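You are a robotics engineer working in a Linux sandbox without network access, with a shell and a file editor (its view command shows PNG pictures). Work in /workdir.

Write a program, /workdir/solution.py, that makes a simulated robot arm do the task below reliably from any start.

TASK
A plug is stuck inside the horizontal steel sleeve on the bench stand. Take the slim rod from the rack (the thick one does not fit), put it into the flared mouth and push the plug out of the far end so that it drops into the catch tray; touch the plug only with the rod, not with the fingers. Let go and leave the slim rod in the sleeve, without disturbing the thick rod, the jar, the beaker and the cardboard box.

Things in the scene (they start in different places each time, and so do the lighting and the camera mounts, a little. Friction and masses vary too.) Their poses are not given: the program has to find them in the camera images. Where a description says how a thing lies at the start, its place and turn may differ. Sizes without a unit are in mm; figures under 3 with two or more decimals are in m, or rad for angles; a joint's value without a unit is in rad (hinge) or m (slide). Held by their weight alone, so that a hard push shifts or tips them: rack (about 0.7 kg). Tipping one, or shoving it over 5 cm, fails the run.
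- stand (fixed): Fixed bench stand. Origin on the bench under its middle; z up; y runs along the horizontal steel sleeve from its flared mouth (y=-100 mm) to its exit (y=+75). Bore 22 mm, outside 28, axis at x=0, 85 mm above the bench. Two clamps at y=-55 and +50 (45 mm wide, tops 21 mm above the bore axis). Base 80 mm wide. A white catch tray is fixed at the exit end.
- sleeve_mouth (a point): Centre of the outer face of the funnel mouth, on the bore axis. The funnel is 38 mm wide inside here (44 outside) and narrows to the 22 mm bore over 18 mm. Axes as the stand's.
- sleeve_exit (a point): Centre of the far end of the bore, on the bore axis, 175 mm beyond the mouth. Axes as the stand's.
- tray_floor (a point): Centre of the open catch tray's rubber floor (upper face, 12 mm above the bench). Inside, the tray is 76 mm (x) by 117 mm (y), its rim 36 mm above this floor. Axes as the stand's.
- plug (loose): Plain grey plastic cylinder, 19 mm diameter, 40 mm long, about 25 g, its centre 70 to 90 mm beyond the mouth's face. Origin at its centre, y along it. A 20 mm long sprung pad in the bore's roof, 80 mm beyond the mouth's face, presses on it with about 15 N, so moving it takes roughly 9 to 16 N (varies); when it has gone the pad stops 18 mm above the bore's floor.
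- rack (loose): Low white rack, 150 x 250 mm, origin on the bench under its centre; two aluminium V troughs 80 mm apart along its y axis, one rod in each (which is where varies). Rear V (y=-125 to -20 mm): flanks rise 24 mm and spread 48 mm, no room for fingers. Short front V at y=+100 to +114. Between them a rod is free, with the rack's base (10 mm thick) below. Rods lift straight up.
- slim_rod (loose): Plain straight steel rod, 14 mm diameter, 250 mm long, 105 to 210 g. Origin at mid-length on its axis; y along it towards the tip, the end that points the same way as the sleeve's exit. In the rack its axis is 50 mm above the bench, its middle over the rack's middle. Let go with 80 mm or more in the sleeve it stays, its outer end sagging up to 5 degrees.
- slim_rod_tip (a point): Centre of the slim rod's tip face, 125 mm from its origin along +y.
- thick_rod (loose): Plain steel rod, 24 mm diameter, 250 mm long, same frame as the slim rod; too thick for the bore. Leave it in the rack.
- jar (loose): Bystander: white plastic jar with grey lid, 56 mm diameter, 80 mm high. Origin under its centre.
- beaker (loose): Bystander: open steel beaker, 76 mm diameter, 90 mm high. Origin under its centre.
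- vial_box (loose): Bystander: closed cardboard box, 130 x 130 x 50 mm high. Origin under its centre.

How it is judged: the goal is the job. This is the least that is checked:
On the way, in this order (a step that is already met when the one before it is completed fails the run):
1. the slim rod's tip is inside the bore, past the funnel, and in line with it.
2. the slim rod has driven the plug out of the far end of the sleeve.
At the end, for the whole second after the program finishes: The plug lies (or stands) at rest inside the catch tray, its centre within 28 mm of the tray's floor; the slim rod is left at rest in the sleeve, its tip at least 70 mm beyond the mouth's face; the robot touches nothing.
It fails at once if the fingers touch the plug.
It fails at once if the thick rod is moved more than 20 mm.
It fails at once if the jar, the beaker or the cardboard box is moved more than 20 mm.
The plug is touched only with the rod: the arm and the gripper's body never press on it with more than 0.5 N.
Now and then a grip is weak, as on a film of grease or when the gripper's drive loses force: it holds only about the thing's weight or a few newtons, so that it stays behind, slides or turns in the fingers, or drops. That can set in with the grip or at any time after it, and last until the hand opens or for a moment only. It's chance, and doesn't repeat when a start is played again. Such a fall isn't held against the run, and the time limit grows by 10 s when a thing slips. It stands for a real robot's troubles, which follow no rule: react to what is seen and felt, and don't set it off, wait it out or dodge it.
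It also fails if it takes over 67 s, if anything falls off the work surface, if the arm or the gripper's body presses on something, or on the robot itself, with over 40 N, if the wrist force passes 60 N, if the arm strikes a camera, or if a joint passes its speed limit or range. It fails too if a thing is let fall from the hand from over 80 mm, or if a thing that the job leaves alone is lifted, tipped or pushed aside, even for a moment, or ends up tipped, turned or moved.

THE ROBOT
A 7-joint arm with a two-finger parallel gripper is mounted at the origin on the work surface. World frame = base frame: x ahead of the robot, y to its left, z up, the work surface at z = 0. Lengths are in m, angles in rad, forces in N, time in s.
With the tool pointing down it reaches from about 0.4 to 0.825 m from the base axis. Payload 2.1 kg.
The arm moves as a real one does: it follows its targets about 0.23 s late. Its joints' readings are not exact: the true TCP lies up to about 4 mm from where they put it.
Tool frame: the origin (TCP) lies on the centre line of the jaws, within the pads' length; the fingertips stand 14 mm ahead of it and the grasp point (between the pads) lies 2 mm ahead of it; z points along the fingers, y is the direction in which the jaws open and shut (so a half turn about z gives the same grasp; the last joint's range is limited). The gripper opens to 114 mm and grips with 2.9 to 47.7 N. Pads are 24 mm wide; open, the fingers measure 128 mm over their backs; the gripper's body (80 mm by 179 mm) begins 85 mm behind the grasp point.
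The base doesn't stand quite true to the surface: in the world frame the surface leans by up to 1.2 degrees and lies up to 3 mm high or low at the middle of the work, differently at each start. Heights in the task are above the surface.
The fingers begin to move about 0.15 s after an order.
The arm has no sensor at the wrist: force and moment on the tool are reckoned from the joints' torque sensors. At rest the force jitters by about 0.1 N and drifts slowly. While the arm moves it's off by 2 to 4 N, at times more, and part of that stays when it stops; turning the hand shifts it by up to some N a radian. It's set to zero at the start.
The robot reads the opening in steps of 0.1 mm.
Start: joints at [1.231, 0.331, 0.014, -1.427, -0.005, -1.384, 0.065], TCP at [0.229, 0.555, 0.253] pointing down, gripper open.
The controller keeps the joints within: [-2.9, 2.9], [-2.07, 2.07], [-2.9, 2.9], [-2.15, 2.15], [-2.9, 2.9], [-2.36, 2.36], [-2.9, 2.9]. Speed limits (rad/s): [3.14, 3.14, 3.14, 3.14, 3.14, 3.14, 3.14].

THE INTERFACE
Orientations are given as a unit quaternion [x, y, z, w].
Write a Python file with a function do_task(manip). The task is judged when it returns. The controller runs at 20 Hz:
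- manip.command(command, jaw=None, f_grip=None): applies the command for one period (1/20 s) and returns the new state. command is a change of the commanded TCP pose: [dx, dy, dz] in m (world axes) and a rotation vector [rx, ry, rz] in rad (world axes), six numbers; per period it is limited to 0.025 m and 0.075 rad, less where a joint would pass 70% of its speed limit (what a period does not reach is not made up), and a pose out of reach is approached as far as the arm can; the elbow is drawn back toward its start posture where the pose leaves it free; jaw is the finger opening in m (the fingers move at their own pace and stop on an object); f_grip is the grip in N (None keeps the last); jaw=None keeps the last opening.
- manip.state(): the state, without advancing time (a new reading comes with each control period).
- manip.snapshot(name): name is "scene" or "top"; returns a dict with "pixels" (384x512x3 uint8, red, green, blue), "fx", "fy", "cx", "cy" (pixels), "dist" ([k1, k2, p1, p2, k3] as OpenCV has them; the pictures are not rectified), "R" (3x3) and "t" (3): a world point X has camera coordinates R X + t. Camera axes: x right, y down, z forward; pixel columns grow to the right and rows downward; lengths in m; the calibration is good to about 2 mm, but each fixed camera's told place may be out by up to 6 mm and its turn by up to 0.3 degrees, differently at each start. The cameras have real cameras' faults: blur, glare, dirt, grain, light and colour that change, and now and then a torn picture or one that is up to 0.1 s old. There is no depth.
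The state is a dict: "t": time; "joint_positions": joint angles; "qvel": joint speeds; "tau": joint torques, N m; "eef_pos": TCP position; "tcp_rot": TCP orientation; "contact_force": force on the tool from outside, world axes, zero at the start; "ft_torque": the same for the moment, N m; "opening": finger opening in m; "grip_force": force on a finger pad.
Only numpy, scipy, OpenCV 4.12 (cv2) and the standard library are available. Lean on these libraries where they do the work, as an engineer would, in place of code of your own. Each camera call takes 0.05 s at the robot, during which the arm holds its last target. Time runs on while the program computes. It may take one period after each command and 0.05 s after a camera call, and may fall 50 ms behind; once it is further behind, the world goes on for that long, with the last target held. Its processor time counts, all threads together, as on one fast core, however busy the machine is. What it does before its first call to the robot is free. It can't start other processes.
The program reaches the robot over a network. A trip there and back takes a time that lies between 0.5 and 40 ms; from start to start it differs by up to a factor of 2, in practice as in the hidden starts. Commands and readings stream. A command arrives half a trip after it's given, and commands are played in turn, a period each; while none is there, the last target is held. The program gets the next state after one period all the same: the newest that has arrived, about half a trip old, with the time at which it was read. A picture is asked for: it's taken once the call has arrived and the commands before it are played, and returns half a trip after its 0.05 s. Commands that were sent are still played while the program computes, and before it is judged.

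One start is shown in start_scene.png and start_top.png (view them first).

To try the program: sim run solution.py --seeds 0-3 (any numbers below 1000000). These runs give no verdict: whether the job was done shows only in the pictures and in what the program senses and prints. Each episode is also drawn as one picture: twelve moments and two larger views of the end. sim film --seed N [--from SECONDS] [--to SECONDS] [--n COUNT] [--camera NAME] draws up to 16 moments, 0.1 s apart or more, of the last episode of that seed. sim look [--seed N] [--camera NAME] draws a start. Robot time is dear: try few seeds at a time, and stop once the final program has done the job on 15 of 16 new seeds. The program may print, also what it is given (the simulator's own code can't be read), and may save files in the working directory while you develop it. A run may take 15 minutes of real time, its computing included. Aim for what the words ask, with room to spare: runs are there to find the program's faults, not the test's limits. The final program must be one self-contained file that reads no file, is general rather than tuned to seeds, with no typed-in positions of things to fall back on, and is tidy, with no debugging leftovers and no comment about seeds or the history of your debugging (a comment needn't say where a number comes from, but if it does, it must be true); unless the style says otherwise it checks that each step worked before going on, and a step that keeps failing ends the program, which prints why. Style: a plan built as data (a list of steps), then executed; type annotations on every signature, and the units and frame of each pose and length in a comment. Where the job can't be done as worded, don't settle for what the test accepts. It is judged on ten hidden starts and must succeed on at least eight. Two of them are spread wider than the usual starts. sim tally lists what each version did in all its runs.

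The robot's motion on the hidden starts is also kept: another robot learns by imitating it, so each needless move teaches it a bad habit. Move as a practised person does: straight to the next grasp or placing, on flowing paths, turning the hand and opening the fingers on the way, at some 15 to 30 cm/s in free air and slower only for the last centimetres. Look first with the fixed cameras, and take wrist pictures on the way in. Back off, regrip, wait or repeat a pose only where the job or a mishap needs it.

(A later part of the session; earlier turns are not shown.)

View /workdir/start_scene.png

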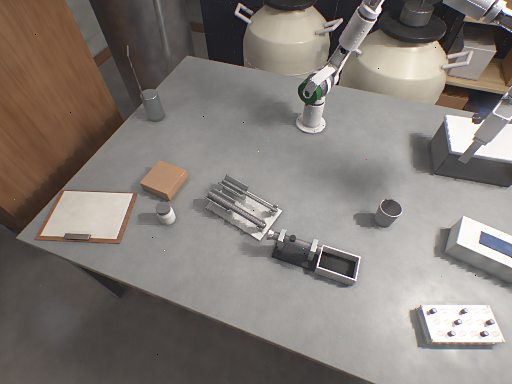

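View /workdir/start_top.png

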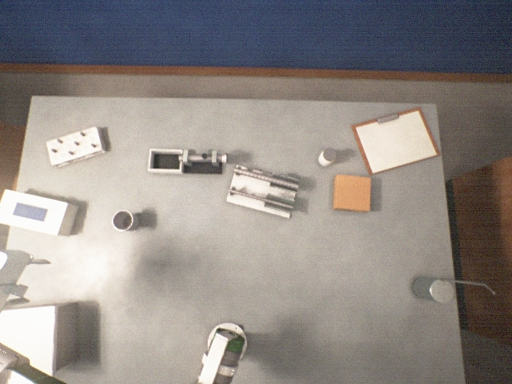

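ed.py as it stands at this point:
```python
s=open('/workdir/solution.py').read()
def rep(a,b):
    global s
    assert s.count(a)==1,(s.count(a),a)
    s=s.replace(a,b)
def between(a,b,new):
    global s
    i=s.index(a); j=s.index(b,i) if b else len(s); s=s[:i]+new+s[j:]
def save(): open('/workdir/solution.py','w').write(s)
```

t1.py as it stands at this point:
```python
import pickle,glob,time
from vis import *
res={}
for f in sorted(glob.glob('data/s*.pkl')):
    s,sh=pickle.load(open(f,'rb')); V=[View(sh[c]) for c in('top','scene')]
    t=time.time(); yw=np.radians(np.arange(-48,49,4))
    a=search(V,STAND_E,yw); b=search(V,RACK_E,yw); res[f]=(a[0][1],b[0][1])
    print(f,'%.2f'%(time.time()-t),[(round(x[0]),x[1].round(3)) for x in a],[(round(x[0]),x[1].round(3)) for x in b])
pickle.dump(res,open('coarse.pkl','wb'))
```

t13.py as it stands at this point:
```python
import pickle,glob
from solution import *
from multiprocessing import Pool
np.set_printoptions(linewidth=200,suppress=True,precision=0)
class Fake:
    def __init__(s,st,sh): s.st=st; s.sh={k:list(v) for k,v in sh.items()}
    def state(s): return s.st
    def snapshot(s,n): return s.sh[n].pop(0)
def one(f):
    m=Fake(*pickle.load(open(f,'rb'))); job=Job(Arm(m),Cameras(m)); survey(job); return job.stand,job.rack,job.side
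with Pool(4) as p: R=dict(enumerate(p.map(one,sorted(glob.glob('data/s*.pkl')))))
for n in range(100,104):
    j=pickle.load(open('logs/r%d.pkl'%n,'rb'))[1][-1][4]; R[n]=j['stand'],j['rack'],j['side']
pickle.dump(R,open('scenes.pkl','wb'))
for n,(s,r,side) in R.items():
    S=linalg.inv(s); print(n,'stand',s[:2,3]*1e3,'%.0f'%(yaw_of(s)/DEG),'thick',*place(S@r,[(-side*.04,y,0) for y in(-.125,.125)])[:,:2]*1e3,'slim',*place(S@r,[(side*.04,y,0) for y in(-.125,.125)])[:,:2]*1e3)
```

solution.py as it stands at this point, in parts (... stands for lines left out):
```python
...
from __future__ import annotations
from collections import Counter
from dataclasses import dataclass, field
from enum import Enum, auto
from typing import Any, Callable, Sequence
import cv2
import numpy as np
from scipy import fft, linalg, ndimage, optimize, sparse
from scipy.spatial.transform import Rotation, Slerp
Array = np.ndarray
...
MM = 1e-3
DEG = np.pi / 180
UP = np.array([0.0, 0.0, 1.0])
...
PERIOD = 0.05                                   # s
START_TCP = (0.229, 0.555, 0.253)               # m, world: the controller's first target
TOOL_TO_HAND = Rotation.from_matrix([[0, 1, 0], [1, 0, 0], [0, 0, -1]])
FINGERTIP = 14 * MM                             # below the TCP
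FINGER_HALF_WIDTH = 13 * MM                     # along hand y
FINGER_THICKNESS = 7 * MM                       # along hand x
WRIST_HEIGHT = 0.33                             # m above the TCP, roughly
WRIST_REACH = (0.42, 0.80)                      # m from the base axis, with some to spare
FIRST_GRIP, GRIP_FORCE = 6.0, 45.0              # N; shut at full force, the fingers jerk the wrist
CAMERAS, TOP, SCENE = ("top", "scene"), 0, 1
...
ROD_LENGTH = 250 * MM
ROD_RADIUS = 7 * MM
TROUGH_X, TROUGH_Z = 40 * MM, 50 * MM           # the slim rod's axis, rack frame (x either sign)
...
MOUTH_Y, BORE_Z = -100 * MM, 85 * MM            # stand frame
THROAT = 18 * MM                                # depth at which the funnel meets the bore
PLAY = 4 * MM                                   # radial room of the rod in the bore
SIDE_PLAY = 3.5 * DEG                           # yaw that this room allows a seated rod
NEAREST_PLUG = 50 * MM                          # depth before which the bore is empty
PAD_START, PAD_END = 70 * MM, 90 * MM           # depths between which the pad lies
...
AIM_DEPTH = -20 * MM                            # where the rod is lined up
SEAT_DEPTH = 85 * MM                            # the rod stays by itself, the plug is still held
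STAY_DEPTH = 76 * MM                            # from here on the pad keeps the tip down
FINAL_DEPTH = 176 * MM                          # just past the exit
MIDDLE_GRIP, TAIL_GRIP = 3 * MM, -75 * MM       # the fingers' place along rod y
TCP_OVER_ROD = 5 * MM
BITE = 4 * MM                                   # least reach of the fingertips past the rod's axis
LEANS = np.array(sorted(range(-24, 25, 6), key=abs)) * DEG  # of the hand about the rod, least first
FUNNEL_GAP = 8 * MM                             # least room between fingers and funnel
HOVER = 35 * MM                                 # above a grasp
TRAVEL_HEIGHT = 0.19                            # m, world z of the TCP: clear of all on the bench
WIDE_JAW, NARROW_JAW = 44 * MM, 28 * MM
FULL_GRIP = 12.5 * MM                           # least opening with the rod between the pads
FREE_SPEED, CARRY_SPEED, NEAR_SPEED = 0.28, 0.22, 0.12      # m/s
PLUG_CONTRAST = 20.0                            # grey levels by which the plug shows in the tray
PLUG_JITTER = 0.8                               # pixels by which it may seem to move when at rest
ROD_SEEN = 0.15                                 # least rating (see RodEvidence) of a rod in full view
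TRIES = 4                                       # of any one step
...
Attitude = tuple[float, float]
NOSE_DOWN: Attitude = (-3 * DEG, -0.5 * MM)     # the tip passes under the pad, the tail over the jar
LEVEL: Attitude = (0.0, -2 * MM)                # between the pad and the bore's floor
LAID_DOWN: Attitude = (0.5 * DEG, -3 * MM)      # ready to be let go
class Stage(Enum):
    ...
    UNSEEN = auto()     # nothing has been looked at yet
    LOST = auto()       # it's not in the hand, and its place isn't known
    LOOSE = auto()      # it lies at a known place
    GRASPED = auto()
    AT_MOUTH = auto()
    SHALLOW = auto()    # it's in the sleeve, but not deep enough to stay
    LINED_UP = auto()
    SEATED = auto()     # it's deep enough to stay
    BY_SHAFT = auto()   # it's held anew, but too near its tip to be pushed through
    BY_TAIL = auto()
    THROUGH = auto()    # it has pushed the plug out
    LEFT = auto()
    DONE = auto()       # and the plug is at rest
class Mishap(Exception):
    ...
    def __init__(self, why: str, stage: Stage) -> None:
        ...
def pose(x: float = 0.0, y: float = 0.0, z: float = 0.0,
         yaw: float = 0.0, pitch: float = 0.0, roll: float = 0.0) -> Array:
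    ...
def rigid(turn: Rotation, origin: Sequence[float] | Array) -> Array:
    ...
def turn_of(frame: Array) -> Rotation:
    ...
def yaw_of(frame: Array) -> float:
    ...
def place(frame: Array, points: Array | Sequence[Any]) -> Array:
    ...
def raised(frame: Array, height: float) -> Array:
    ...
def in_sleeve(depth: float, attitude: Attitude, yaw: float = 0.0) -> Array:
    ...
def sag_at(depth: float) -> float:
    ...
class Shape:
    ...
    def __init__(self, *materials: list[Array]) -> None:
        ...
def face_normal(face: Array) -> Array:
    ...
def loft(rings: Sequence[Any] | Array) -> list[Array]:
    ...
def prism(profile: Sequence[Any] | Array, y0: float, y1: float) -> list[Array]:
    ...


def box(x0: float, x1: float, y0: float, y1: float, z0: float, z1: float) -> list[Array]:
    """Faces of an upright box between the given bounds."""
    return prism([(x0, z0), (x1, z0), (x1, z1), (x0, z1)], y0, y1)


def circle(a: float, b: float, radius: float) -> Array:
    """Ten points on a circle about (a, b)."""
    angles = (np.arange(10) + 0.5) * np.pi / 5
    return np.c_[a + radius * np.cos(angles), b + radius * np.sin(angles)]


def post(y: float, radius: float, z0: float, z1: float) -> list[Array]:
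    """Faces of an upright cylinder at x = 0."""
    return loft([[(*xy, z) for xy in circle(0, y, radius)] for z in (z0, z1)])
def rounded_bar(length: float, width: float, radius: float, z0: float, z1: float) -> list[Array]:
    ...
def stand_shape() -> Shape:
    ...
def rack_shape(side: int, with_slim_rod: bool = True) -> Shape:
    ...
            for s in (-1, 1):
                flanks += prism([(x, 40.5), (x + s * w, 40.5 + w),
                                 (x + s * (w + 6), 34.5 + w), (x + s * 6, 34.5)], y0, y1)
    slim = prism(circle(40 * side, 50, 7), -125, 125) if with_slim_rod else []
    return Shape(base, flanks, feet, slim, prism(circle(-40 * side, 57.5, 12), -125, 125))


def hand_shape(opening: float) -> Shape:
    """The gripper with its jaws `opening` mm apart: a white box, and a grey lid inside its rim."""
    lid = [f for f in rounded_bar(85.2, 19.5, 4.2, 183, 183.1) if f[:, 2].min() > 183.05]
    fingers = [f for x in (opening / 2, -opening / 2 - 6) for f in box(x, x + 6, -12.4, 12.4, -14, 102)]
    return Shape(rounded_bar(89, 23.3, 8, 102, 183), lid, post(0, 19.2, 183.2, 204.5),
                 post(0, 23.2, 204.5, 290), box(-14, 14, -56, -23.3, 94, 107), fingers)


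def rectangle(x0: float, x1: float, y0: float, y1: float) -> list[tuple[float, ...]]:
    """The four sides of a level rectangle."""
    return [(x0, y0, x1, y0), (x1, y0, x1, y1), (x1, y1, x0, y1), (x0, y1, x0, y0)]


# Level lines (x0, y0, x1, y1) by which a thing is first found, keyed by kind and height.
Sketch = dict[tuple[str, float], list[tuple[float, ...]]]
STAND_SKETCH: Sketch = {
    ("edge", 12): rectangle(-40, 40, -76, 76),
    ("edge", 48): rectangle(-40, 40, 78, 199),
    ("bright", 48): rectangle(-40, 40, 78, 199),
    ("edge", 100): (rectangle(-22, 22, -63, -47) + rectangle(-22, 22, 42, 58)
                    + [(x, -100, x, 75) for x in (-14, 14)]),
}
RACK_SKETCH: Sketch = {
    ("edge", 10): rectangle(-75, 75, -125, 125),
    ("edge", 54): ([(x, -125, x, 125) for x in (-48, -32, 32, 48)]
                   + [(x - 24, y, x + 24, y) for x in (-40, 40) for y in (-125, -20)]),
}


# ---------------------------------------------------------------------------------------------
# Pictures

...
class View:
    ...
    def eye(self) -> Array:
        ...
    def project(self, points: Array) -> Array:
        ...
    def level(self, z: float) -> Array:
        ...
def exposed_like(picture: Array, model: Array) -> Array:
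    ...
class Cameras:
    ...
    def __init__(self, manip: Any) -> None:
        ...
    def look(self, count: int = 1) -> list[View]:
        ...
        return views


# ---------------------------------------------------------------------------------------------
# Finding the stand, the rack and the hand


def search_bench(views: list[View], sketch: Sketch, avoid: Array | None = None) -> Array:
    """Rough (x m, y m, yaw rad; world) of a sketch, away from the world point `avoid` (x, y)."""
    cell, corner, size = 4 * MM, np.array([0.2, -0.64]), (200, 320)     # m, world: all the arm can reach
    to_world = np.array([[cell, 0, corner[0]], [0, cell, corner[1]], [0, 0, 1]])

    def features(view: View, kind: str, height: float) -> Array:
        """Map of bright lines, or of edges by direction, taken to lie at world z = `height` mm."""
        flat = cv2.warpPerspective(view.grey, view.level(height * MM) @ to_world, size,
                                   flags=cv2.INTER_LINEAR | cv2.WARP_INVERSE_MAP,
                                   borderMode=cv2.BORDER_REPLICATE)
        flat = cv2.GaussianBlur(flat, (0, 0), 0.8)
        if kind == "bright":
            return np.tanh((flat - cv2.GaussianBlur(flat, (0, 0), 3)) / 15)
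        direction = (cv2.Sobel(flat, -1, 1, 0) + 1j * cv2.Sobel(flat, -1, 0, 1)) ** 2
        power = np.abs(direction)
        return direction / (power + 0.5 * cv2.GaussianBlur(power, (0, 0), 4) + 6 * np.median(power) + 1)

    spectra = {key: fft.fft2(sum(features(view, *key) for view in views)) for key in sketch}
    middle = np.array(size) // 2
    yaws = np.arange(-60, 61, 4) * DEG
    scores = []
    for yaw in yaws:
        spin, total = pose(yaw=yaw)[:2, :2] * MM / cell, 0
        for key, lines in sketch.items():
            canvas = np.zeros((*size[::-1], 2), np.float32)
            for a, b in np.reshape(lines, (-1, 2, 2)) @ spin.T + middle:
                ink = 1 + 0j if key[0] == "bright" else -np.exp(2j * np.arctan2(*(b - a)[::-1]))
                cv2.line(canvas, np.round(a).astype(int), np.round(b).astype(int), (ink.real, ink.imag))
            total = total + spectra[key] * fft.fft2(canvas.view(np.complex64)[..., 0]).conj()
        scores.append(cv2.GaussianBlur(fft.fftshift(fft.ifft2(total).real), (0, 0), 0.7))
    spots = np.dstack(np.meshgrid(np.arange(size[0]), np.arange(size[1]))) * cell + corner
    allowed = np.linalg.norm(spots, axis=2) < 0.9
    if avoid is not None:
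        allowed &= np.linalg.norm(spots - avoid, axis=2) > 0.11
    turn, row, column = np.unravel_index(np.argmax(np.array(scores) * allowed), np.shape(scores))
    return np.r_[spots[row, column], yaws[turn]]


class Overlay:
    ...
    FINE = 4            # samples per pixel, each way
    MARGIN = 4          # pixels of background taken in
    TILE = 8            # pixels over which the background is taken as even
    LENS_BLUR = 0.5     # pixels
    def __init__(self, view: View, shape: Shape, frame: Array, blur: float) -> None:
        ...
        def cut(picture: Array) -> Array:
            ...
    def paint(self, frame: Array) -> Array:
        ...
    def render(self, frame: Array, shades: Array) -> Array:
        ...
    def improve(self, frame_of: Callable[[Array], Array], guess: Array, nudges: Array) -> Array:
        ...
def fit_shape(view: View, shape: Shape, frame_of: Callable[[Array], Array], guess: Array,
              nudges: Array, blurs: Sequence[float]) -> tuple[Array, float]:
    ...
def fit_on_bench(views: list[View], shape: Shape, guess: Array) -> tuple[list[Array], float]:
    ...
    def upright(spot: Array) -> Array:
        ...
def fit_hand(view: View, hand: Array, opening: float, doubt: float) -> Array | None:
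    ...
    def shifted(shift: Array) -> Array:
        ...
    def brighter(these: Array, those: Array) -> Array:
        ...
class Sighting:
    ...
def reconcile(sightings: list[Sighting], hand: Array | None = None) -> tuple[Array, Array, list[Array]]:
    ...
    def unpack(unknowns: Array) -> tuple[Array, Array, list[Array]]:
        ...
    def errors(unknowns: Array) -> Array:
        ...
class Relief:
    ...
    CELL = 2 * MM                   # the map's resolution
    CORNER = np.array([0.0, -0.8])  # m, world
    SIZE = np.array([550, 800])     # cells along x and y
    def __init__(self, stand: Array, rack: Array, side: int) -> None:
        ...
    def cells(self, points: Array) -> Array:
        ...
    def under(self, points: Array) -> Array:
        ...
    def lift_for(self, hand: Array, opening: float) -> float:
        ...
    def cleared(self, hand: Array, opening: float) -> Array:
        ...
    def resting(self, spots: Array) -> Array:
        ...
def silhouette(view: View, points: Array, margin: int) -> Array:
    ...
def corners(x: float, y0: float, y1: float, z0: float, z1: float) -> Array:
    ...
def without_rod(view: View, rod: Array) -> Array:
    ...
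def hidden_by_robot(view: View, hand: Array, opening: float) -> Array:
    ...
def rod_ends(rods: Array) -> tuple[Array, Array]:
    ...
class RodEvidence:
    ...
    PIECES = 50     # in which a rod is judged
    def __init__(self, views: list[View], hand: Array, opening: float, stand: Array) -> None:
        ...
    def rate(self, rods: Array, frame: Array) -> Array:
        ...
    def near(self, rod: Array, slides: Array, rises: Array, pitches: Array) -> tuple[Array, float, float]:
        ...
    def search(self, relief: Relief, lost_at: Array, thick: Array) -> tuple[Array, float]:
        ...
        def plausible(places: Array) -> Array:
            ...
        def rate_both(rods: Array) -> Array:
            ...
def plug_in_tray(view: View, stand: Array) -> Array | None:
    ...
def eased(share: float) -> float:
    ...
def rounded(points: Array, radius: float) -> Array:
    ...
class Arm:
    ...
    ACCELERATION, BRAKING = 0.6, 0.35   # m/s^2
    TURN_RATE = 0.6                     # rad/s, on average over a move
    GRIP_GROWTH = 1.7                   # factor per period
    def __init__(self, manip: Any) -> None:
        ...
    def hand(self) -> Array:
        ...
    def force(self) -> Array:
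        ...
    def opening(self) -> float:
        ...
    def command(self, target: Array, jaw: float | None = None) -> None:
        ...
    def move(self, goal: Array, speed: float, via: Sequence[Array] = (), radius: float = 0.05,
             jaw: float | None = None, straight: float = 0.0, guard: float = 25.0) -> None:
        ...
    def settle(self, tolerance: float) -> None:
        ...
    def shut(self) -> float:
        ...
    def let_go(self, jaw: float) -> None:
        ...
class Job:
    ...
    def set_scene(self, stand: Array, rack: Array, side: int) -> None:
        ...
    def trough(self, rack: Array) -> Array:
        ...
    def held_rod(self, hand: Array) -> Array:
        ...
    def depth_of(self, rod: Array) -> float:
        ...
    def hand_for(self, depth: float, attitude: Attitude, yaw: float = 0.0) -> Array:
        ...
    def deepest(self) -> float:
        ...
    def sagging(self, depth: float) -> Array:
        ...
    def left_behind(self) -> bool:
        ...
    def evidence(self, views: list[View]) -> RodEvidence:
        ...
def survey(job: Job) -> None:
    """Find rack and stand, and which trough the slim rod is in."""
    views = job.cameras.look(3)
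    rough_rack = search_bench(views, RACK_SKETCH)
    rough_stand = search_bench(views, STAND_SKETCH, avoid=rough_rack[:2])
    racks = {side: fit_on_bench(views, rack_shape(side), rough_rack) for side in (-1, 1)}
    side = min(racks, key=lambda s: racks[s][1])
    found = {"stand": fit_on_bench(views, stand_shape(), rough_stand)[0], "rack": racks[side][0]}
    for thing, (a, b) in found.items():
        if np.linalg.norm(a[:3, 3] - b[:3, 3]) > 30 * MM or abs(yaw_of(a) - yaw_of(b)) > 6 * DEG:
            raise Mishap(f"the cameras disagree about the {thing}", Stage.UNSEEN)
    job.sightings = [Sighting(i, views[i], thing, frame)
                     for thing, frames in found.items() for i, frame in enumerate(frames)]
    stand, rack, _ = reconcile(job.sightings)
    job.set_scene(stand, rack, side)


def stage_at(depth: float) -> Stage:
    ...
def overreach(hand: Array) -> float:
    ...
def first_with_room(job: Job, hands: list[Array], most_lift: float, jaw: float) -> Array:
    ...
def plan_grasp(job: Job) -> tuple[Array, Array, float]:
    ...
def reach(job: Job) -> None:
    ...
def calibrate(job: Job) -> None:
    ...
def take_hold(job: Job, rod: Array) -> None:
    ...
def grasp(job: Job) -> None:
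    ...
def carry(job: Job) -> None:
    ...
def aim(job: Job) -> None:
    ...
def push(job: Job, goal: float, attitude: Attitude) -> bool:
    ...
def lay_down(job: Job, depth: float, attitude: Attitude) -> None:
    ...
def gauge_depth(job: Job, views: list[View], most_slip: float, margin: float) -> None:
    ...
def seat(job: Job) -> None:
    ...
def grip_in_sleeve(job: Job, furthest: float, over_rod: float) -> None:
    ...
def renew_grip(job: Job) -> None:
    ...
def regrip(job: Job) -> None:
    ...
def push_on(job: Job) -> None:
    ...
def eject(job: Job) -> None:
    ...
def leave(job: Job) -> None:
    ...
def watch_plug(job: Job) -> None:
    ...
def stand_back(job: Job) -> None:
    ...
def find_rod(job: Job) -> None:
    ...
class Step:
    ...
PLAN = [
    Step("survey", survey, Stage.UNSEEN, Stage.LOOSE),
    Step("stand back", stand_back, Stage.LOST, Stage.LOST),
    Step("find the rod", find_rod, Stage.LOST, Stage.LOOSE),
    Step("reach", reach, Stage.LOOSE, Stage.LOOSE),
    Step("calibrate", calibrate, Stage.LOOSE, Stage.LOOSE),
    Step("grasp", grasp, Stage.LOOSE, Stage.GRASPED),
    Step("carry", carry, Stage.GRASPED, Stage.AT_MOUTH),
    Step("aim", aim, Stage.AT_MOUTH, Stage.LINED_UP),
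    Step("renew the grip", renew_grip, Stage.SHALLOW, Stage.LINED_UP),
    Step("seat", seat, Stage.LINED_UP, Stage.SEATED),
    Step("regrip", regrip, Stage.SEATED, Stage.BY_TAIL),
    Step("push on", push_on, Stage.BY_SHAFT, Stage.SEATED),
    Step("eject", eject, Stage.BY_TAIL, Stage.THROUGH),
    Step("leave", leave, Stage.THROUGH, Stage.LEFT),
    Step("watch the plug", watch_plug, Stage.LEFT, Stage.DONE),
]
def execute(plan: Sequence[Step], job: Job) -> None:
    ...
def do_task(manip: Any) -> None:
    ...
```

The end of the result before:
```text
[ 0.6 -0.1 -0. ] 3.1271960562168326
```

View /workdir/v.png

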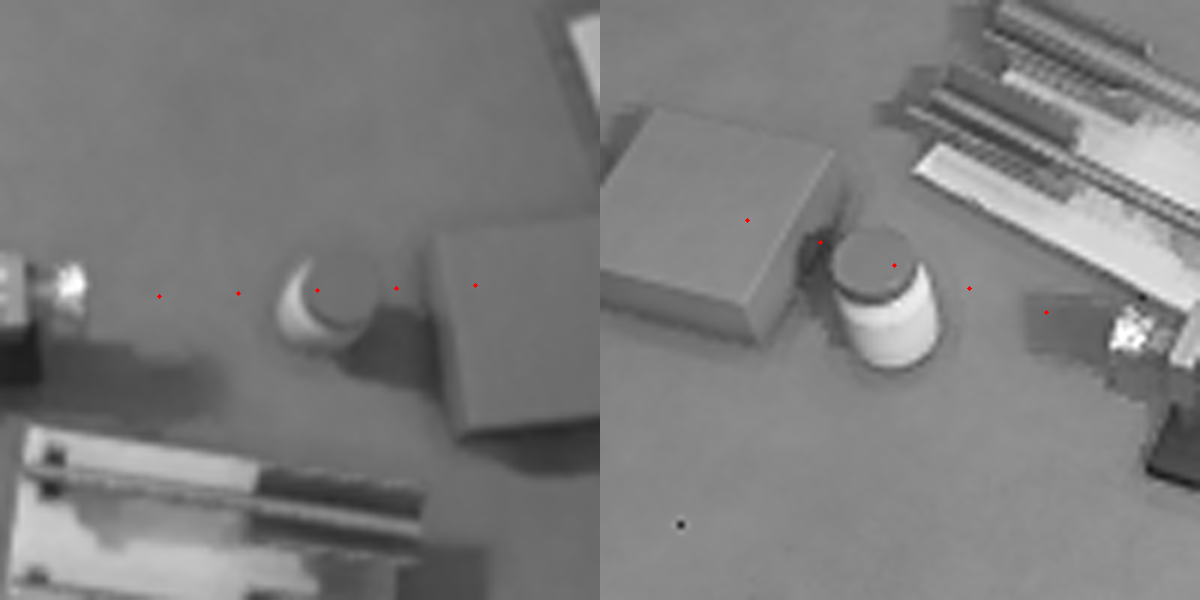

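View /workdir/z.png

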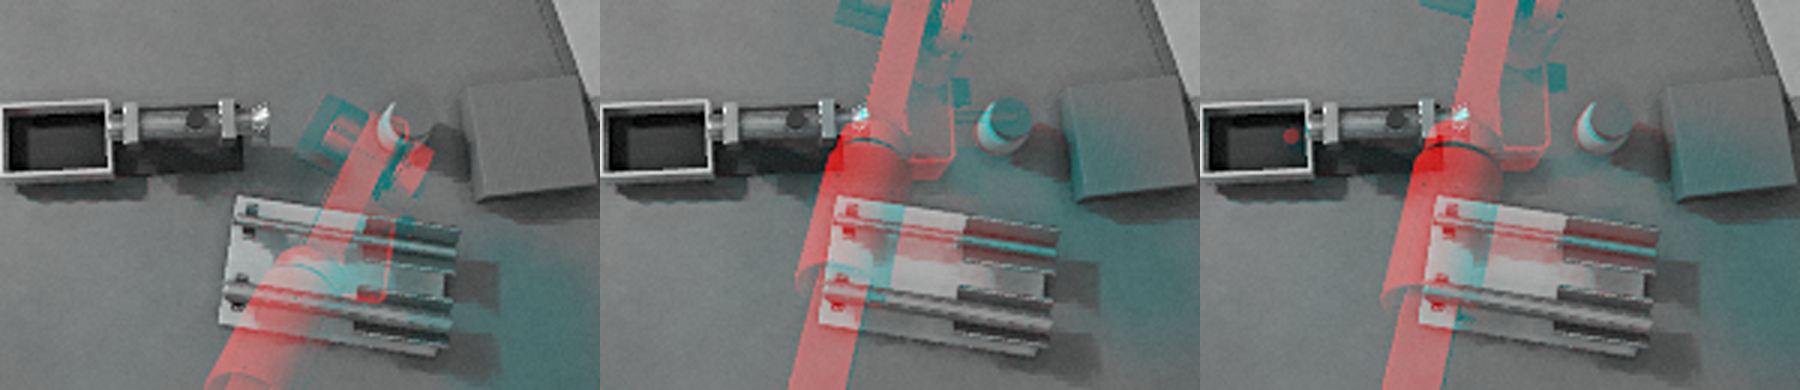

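```bash
cd /workdir && export OMP_NUM_THREADS=1 OPENBLAS_NUM_THREADS=1; cat > e.py <<'X'
from ed import *
rep('''def hand_shape(''','''def jar_shape() -> Shape:
    """The jar: body and lid."""
    return Shape(post(0, 29, 0, 66), post(0, 28, 66, 80))


def hand_shape(''')
rep('''                   + [(x - 24, y, x + 24, y) for x in (-40, 40) for y in (-125, -20)]),
}
''','''                   + [(x - 24, y, x + 24, y) for x in (-40, 40) for y in (-125, -20)]),
}
JAR_SKETCH: Sketch = {
    ("edge", height): [(*a, *b) for a, b in zip(circle(0, 0, 28), np.roll(circle(0, 0, 28), 1, axis=0))]
    for height in (2, 66, 80)
}
''')
rep('''def search_bench(views: list[View], sketch: Sketch, avoid: Array | None = None) -> Array:
    """Rough (x m, y m, yaw rad; world) of a sketch, away from the world point `avoid` (x, y)."""
''','''def search_bench(views: list[View], sketch: Sketch, yaws: Array, avoid: Sequence[Array] = ()) -> Array:
    """Rough (x m, y m, yaw rad; world) of a sketch, at one of `yaws` and away from the spots `avoid`."""
''')
rep('''    yaws = np.arange(-60, 61, 4) * DEG
''','')
rep('''    if avoid is not None:
        allowed &= np.linalg.norm(spots - avoid, axis=2) > 0.11
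''','''    for taken in avoid:
        allowed &= np.linalg.norm(spots - taken[:2], axis=2) > 0.11
''')
rep('''    rough_rack = search_bench(views, RACK_SKETCH)
    rough_stand = search_bench(views, STAND_SKETCH, avoid=rough_rack[:2])
''','''    yaws = np.arange(-60, 61, 4) * DEG
    rough_rack = search_bench(views, RACK_SKETCH, yaws)
    rough_stand = search_bench(views, STAND_SKETCH, yaws, avoid=[rough_rack])
''')
save()
X
python3 e.py; cat > vjar.py <<'X'
import pickle,glob,time,sys
from solution import *
from multiprocessing import Pool
np.set_printoptions(linewidth=200,suppress=True,precision=0)
class Fake:
    def __init__(s,sh): s.sh={k:list(v) for k,v in sh.items()}
    def snapshot(s,n): return s.sh[n].pop(0)
def views(f):
    a,b=pickle.load(open(f,'rb'))
    if 'logs' in f: b={n:[s[2] for s in b if s[0]=='survey' and s[1]==n] for n in CAMERAS}
    return Cameras(Fake(b)).look(3)
FILES=sorted(glob.glob('data/s*.pkl'))+['logs/r%d.pkl'%n for n in(100,101,102,103,105,111,114)]
def one(f):
    V=views(f); yaws=np.arange(-60,61,4)*DEG
    r=search_bench(V,RACK_SKETCH,yaws); s=search_bench(V,STAND_SKETCH,yaws,[r]); t=time.time()
    j=search_bench(V,JAR_SKETCH,np.zeros(1),[r,s]); F,m=fit_on_bench(V,jar_shape(),j); t=time.time()-t
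    o=[]
    for v,T in zip(V,F):
        u,w=v.project(place(T,(0,0,.04))); im=cv2.resize(np.dstack([cv2.getRectSubPix(v.grey,(44,44),(float(u),float(w)))]*3).clip(0,255).astype(np.uint8),None,fx=4,fy=4,interpolation=cv2.INTER_CUBIC)
        for p in ((v.project(place(T,[(x*MM,y*MM,z) for x,y in circle(0,0,28) for z in(0,.08)]))-[u,w]+22)*4-.5).round().astype(int): cv2.circle(im,p,1,(0,0,255),-1)
        o.append(im)
    return '%s %s %s %s %.2fs'%(f[-7:-4],j[:2]*1e3,F[0][:2,3]*1e3,(F[1]-F[0])[:2,3]*1e3,t),np.hstack(o)
if __name__=='__main__':
  with Pool(4) as p: R=p.map(one,FILES)
  print(*[r[0] for r in R],sep='\n'); I=[r[1] for r in R]; I+=[I[0]*0]*(-len(I)%5)
  cv2.imwrite('v.png',np.vstack([np.hstack(I[i:i+5]) for i in range(0,len(I),5)]))
X
python3 vjar.py
```

View /workdir/v.png

```text
000 [ 444. -104.] [ 438. -100.] [11. -3.] 0.28s
001 [448. 344.] [447. 342.] [ 6. -7.] 0.28s
002 [540. 296.] [540. 296.] [-12.  -7.] 0.23s
003 [480. 320.] [479. 323.] [-2. -2.] 0.20s
004 [ 692. -300.] [ 694. -299.] [-1.  2.] 0.24s
005 [480. 324.] [484. 328.] [-14.  -5.] 0.18s
006 [ 568. -348.] [ 571. -349.] [ 0. -0.] 0.27s
007 [432. 288.] [433. 290.] [ 1. -3.] 0.26s
008 [396. 280.] [396. 273.] [-2.  8.] 0.17s
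009 [488. 304.] [492. 306.] [-12. -10.] 0.19s
010 [412. 308.] [417. 311.] [-11.   1.] 0.18s
011 [480. 264.] [481. 258.] [-4.  2.] 0.17s
012 [ 672. -344.] [ 667. -330.] [  4. -23.] 0.26s
013 [496. 256.] [500. 257.] [-13. -10.] 0.22s
014 [432. 260.] [433. 257.] [-10.  -8.] 0.28s
015 [424. 280.] [424. 273.] [-4.  4.] 0.28s
016 [412. 300.] [410. 294.] [-0. 12.] 0.18s
017 [496. 328.] [498. 332.] [-5. -5.] 0.18s
018 [ 660. -308.] [ 656. -309.] [5. 1.] 0.21s
019 [ 636. -340.] [ 635. -325.] [ -6. -24.] 0.30s
020 [432. 288.] [428. 279.] [-1.  8.] 0.18s
021 [ 628. -308.] [ 625. -305.] [-1. -4.] 0.17s
022 [480. 332.] [480. 334.] [-5. -3.] 0.19s
023 [412. 364.] [410. 357.] [-5.  5.] 0.18s
100 [456. 344.] [459. 349.] [-2.  1.] 0.28s
101 [ 652. -424.] [ 655. -422.] [-4. -0.] 0.28s
102 [480. 252.] [484. 255.] [-13.  -2.] 0.19s
103 [420. 228.] [422. 231.] [-5.  2.] 0.19s
105 [400. 364.] [408. 370.] [-18.  -5.] 0.24s
111 [448. 264.] [448. 257.] [-10.   9.] 0.18s
114 [476. 324.] [474. 324.] [ 1. -6.] 0.20s
```

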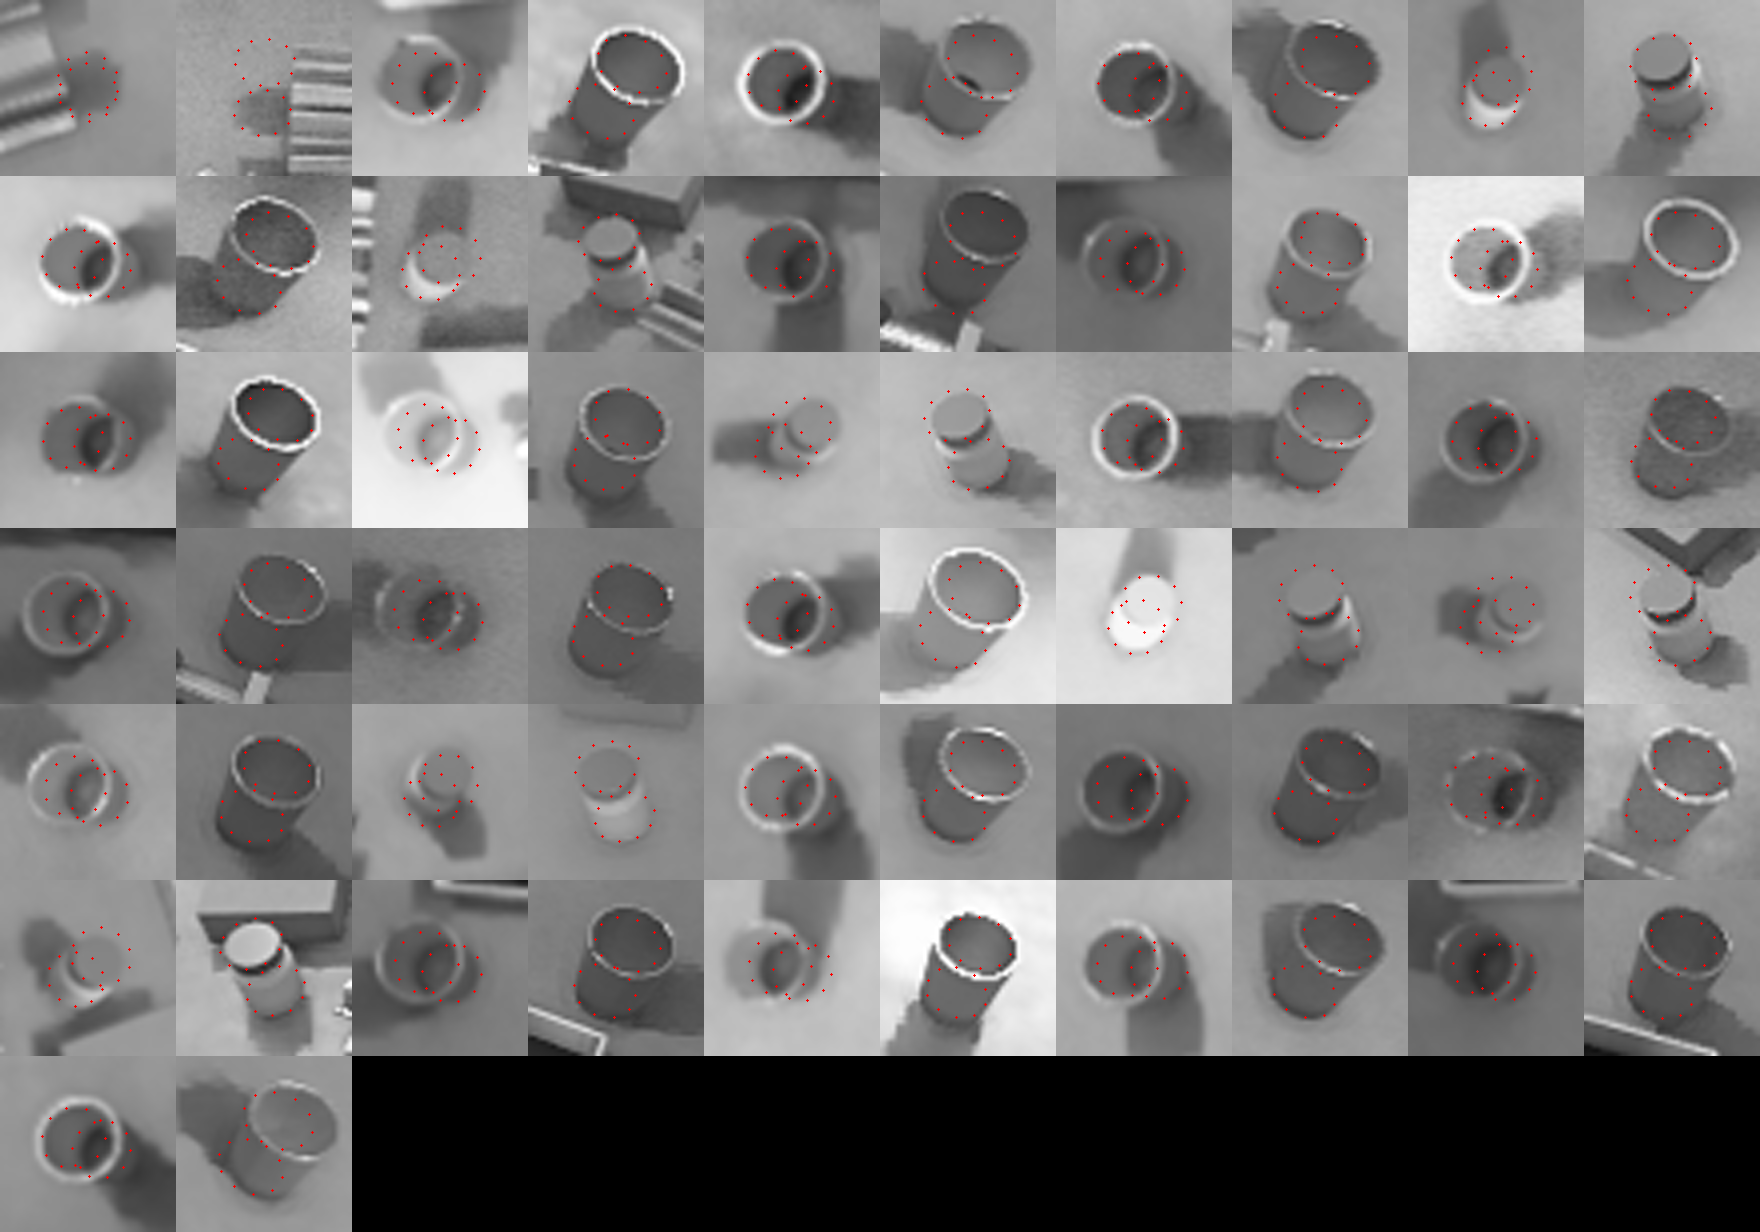

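```bash
cd /workdir && export OMP_NUM_THREADS=1 OPENBLAS_NUM_THREADS=1; cat > e.py <<'X'
from ed import *
between('JAR_SKETCH: Sketch','# ------','''BEAKER_SKETCH: Sketch = {("bright", 90): ring(37), ("edge", 90): ring(38), ("edge", 2): ring(36)}
JAR_SKETCH: Sketch = {("edge", 80): ring(24), ("edge", 68): ring(24),
                      ("edge", 56): ring(28), ("edge", 2): ring(28)}


''')
rep('''# Level lines (x0''','''def ring(radius: float) -> list[tuple[float, ...]]:
    """Short lines that make up a level circle."""
    points = circle(0, 0, radius, 16)
    return [(*a, *b) for a, b in zip(points, np.roll(points, 1, axis=0))]


# Level lines (x0''')
rep('''def circle(a: float, b: float, radius: float) -> Array:
    """Ten points on a circle about (a, b)."""
    angles = (np.arange(10) + 0.5) * np.pi / 5
''','''def circle(a: float, b: float, radius: float, count: int = 10) -> Array:
    """Points on a circle about (a, b)."""
    angles = (np.arange(count) + 0.5) * 2 * np.pi / count
''')
rep('''    """The jar: body and lid."""
    return Shape(post(0, 29, 0, 66), post(0, 28, 66, 80))
''','''    """The jar: body, neck and lid."""
    return Shape(post(0, 29, 0, 57) + post(0, 22, 57, 68), post(0, 24.5, 68, 80))
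''')
save()
X
python3 e.py; sed -i 's/j=search_bench(V,JAR_SKETCH,np.zeros(1),\[r,s\])/b=search_bench(V,BEAKER_SKETCH,np.zeros(1),[r,s]); j=search_bench(V,JAR_SKETCH,np.zeros(1),[r,s,b])/; s/\[(x\*MM,y\*MM,z) for x,y in circle(0,0,28) for z in(0,.08)\]/[(x*MM,y*MM,z) for rr,z in((28,0),(24,.08)) for x,y in circle(0,0,rr)]/; s/f\[-7:-4\],j/f[-7:-4]+str(b[:2]*1e3),j/' vjar.py; python3 vjar.py
```

View /workdir/v.png

```text
000[412. 324.] [ 444. -104.] [ 439. -101.] [ 9. -4.] 0.34s
001[456. 340.] [ 652. -348.] [ 652. -342.] [  1. -11.] 0.35s
002[532. 288.] [ 444. -108.] [ 442. -104.] [4. 4.] 0.21s
003[476. 316.] [ 672. -336.] [ 664. -340.] [-2.  3.] 0.21s
004[452. 340.] [ 692. -300.] [ 696. -300.] [-6. -1.] 0.33s
005[476. 316.] [ 648. -316.] [ 652. -315.] [ 5. -2.] 0.27s
006[488. 236.] [ 568. -348.] [ 571. -350.] [1. 4.] 0.22s
007[428. 284.] [ 640. -304.] [ 637. -306.] [-5.  1.] 0.21s
008[400. 276.] [ 576. -392.] [ 578. -397.] [-4.  2.] 0.21s
009[484. 300.] [ 448. -136.] [ 447. -129.] [-6. -1.] 0.20s
010[416. 304.] [ 676. -380.] [ 678. -383.] [5. 6.] 0.22s
011[484. 260.] [ 572. -316.] [ 572. -317.] [4. 2.] 0.21s
012[448. 292.] [ 676. -344.] [ 670. -332.] [  2. -16.] 0.37s
013[492. 248.] [ 668. -288.] [ 677. -292.] [-10.  -2.] 0.29s
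014[428. 256.] [ 616. -292.] [ 617. -294.] [ 8. -2.] 0.34s
015[424. 276.] [ 600. -296.] [ 599. -299.] [ 1. 13.] 0.31s
016[420. 304.] [ 584. -368.] [ 585. -357.] [ 6. -1.] 0.21s
017[496. 320.] [ 620. -356.] [ 618. -356.] [11.  3.] 0.32s
018[468. 304.] [ 660. -308.] [ 659. -309.] [5. 4.] 0.23s
019[476. 316.] [ 636. -340.] [ 638. -324.] [ -8. -20.] 0.22s
020[432. 284.] [ 656. -308.] [ 652. -306.] [ 2. -5.] 0.24s
021[460. 336.] [ 636. -304.] [ 624. -312.] [6. 6.] 0.24s
022[476. 328.] [ 424. -160.] [ 424. -154.] [11. 11.] 0.28s
023[408. 360.] [ 656. -348.] [ 660. -350.] [-4. -2.] 0.23s
100[460. 348.] [ 640. -384.] [ 648. -389.] [-10.   1.] 0.26s
101[488. 356.] [ 652. -424.] [ 652. -417.] [-0. -2.] 0.22s
102[476. 256.] [ 584. -264.] [ 580. -266.] [0. 3.] 0.31s
103[424. 232.] [ 620. -308.] [ 620. -305.] [  0. -10.] 0.31s
105[408. 372.] [ 648. -316.] [ 643. -318.] [4. 5.] 0.23s
111[444. 264.] [ 612. -308.] [ 626. -303.] [-11.   1.] 0.30s
114[476. 324.] [ 612. -324.] [ 624. -333.] [-13.   7.] 0.22s
```

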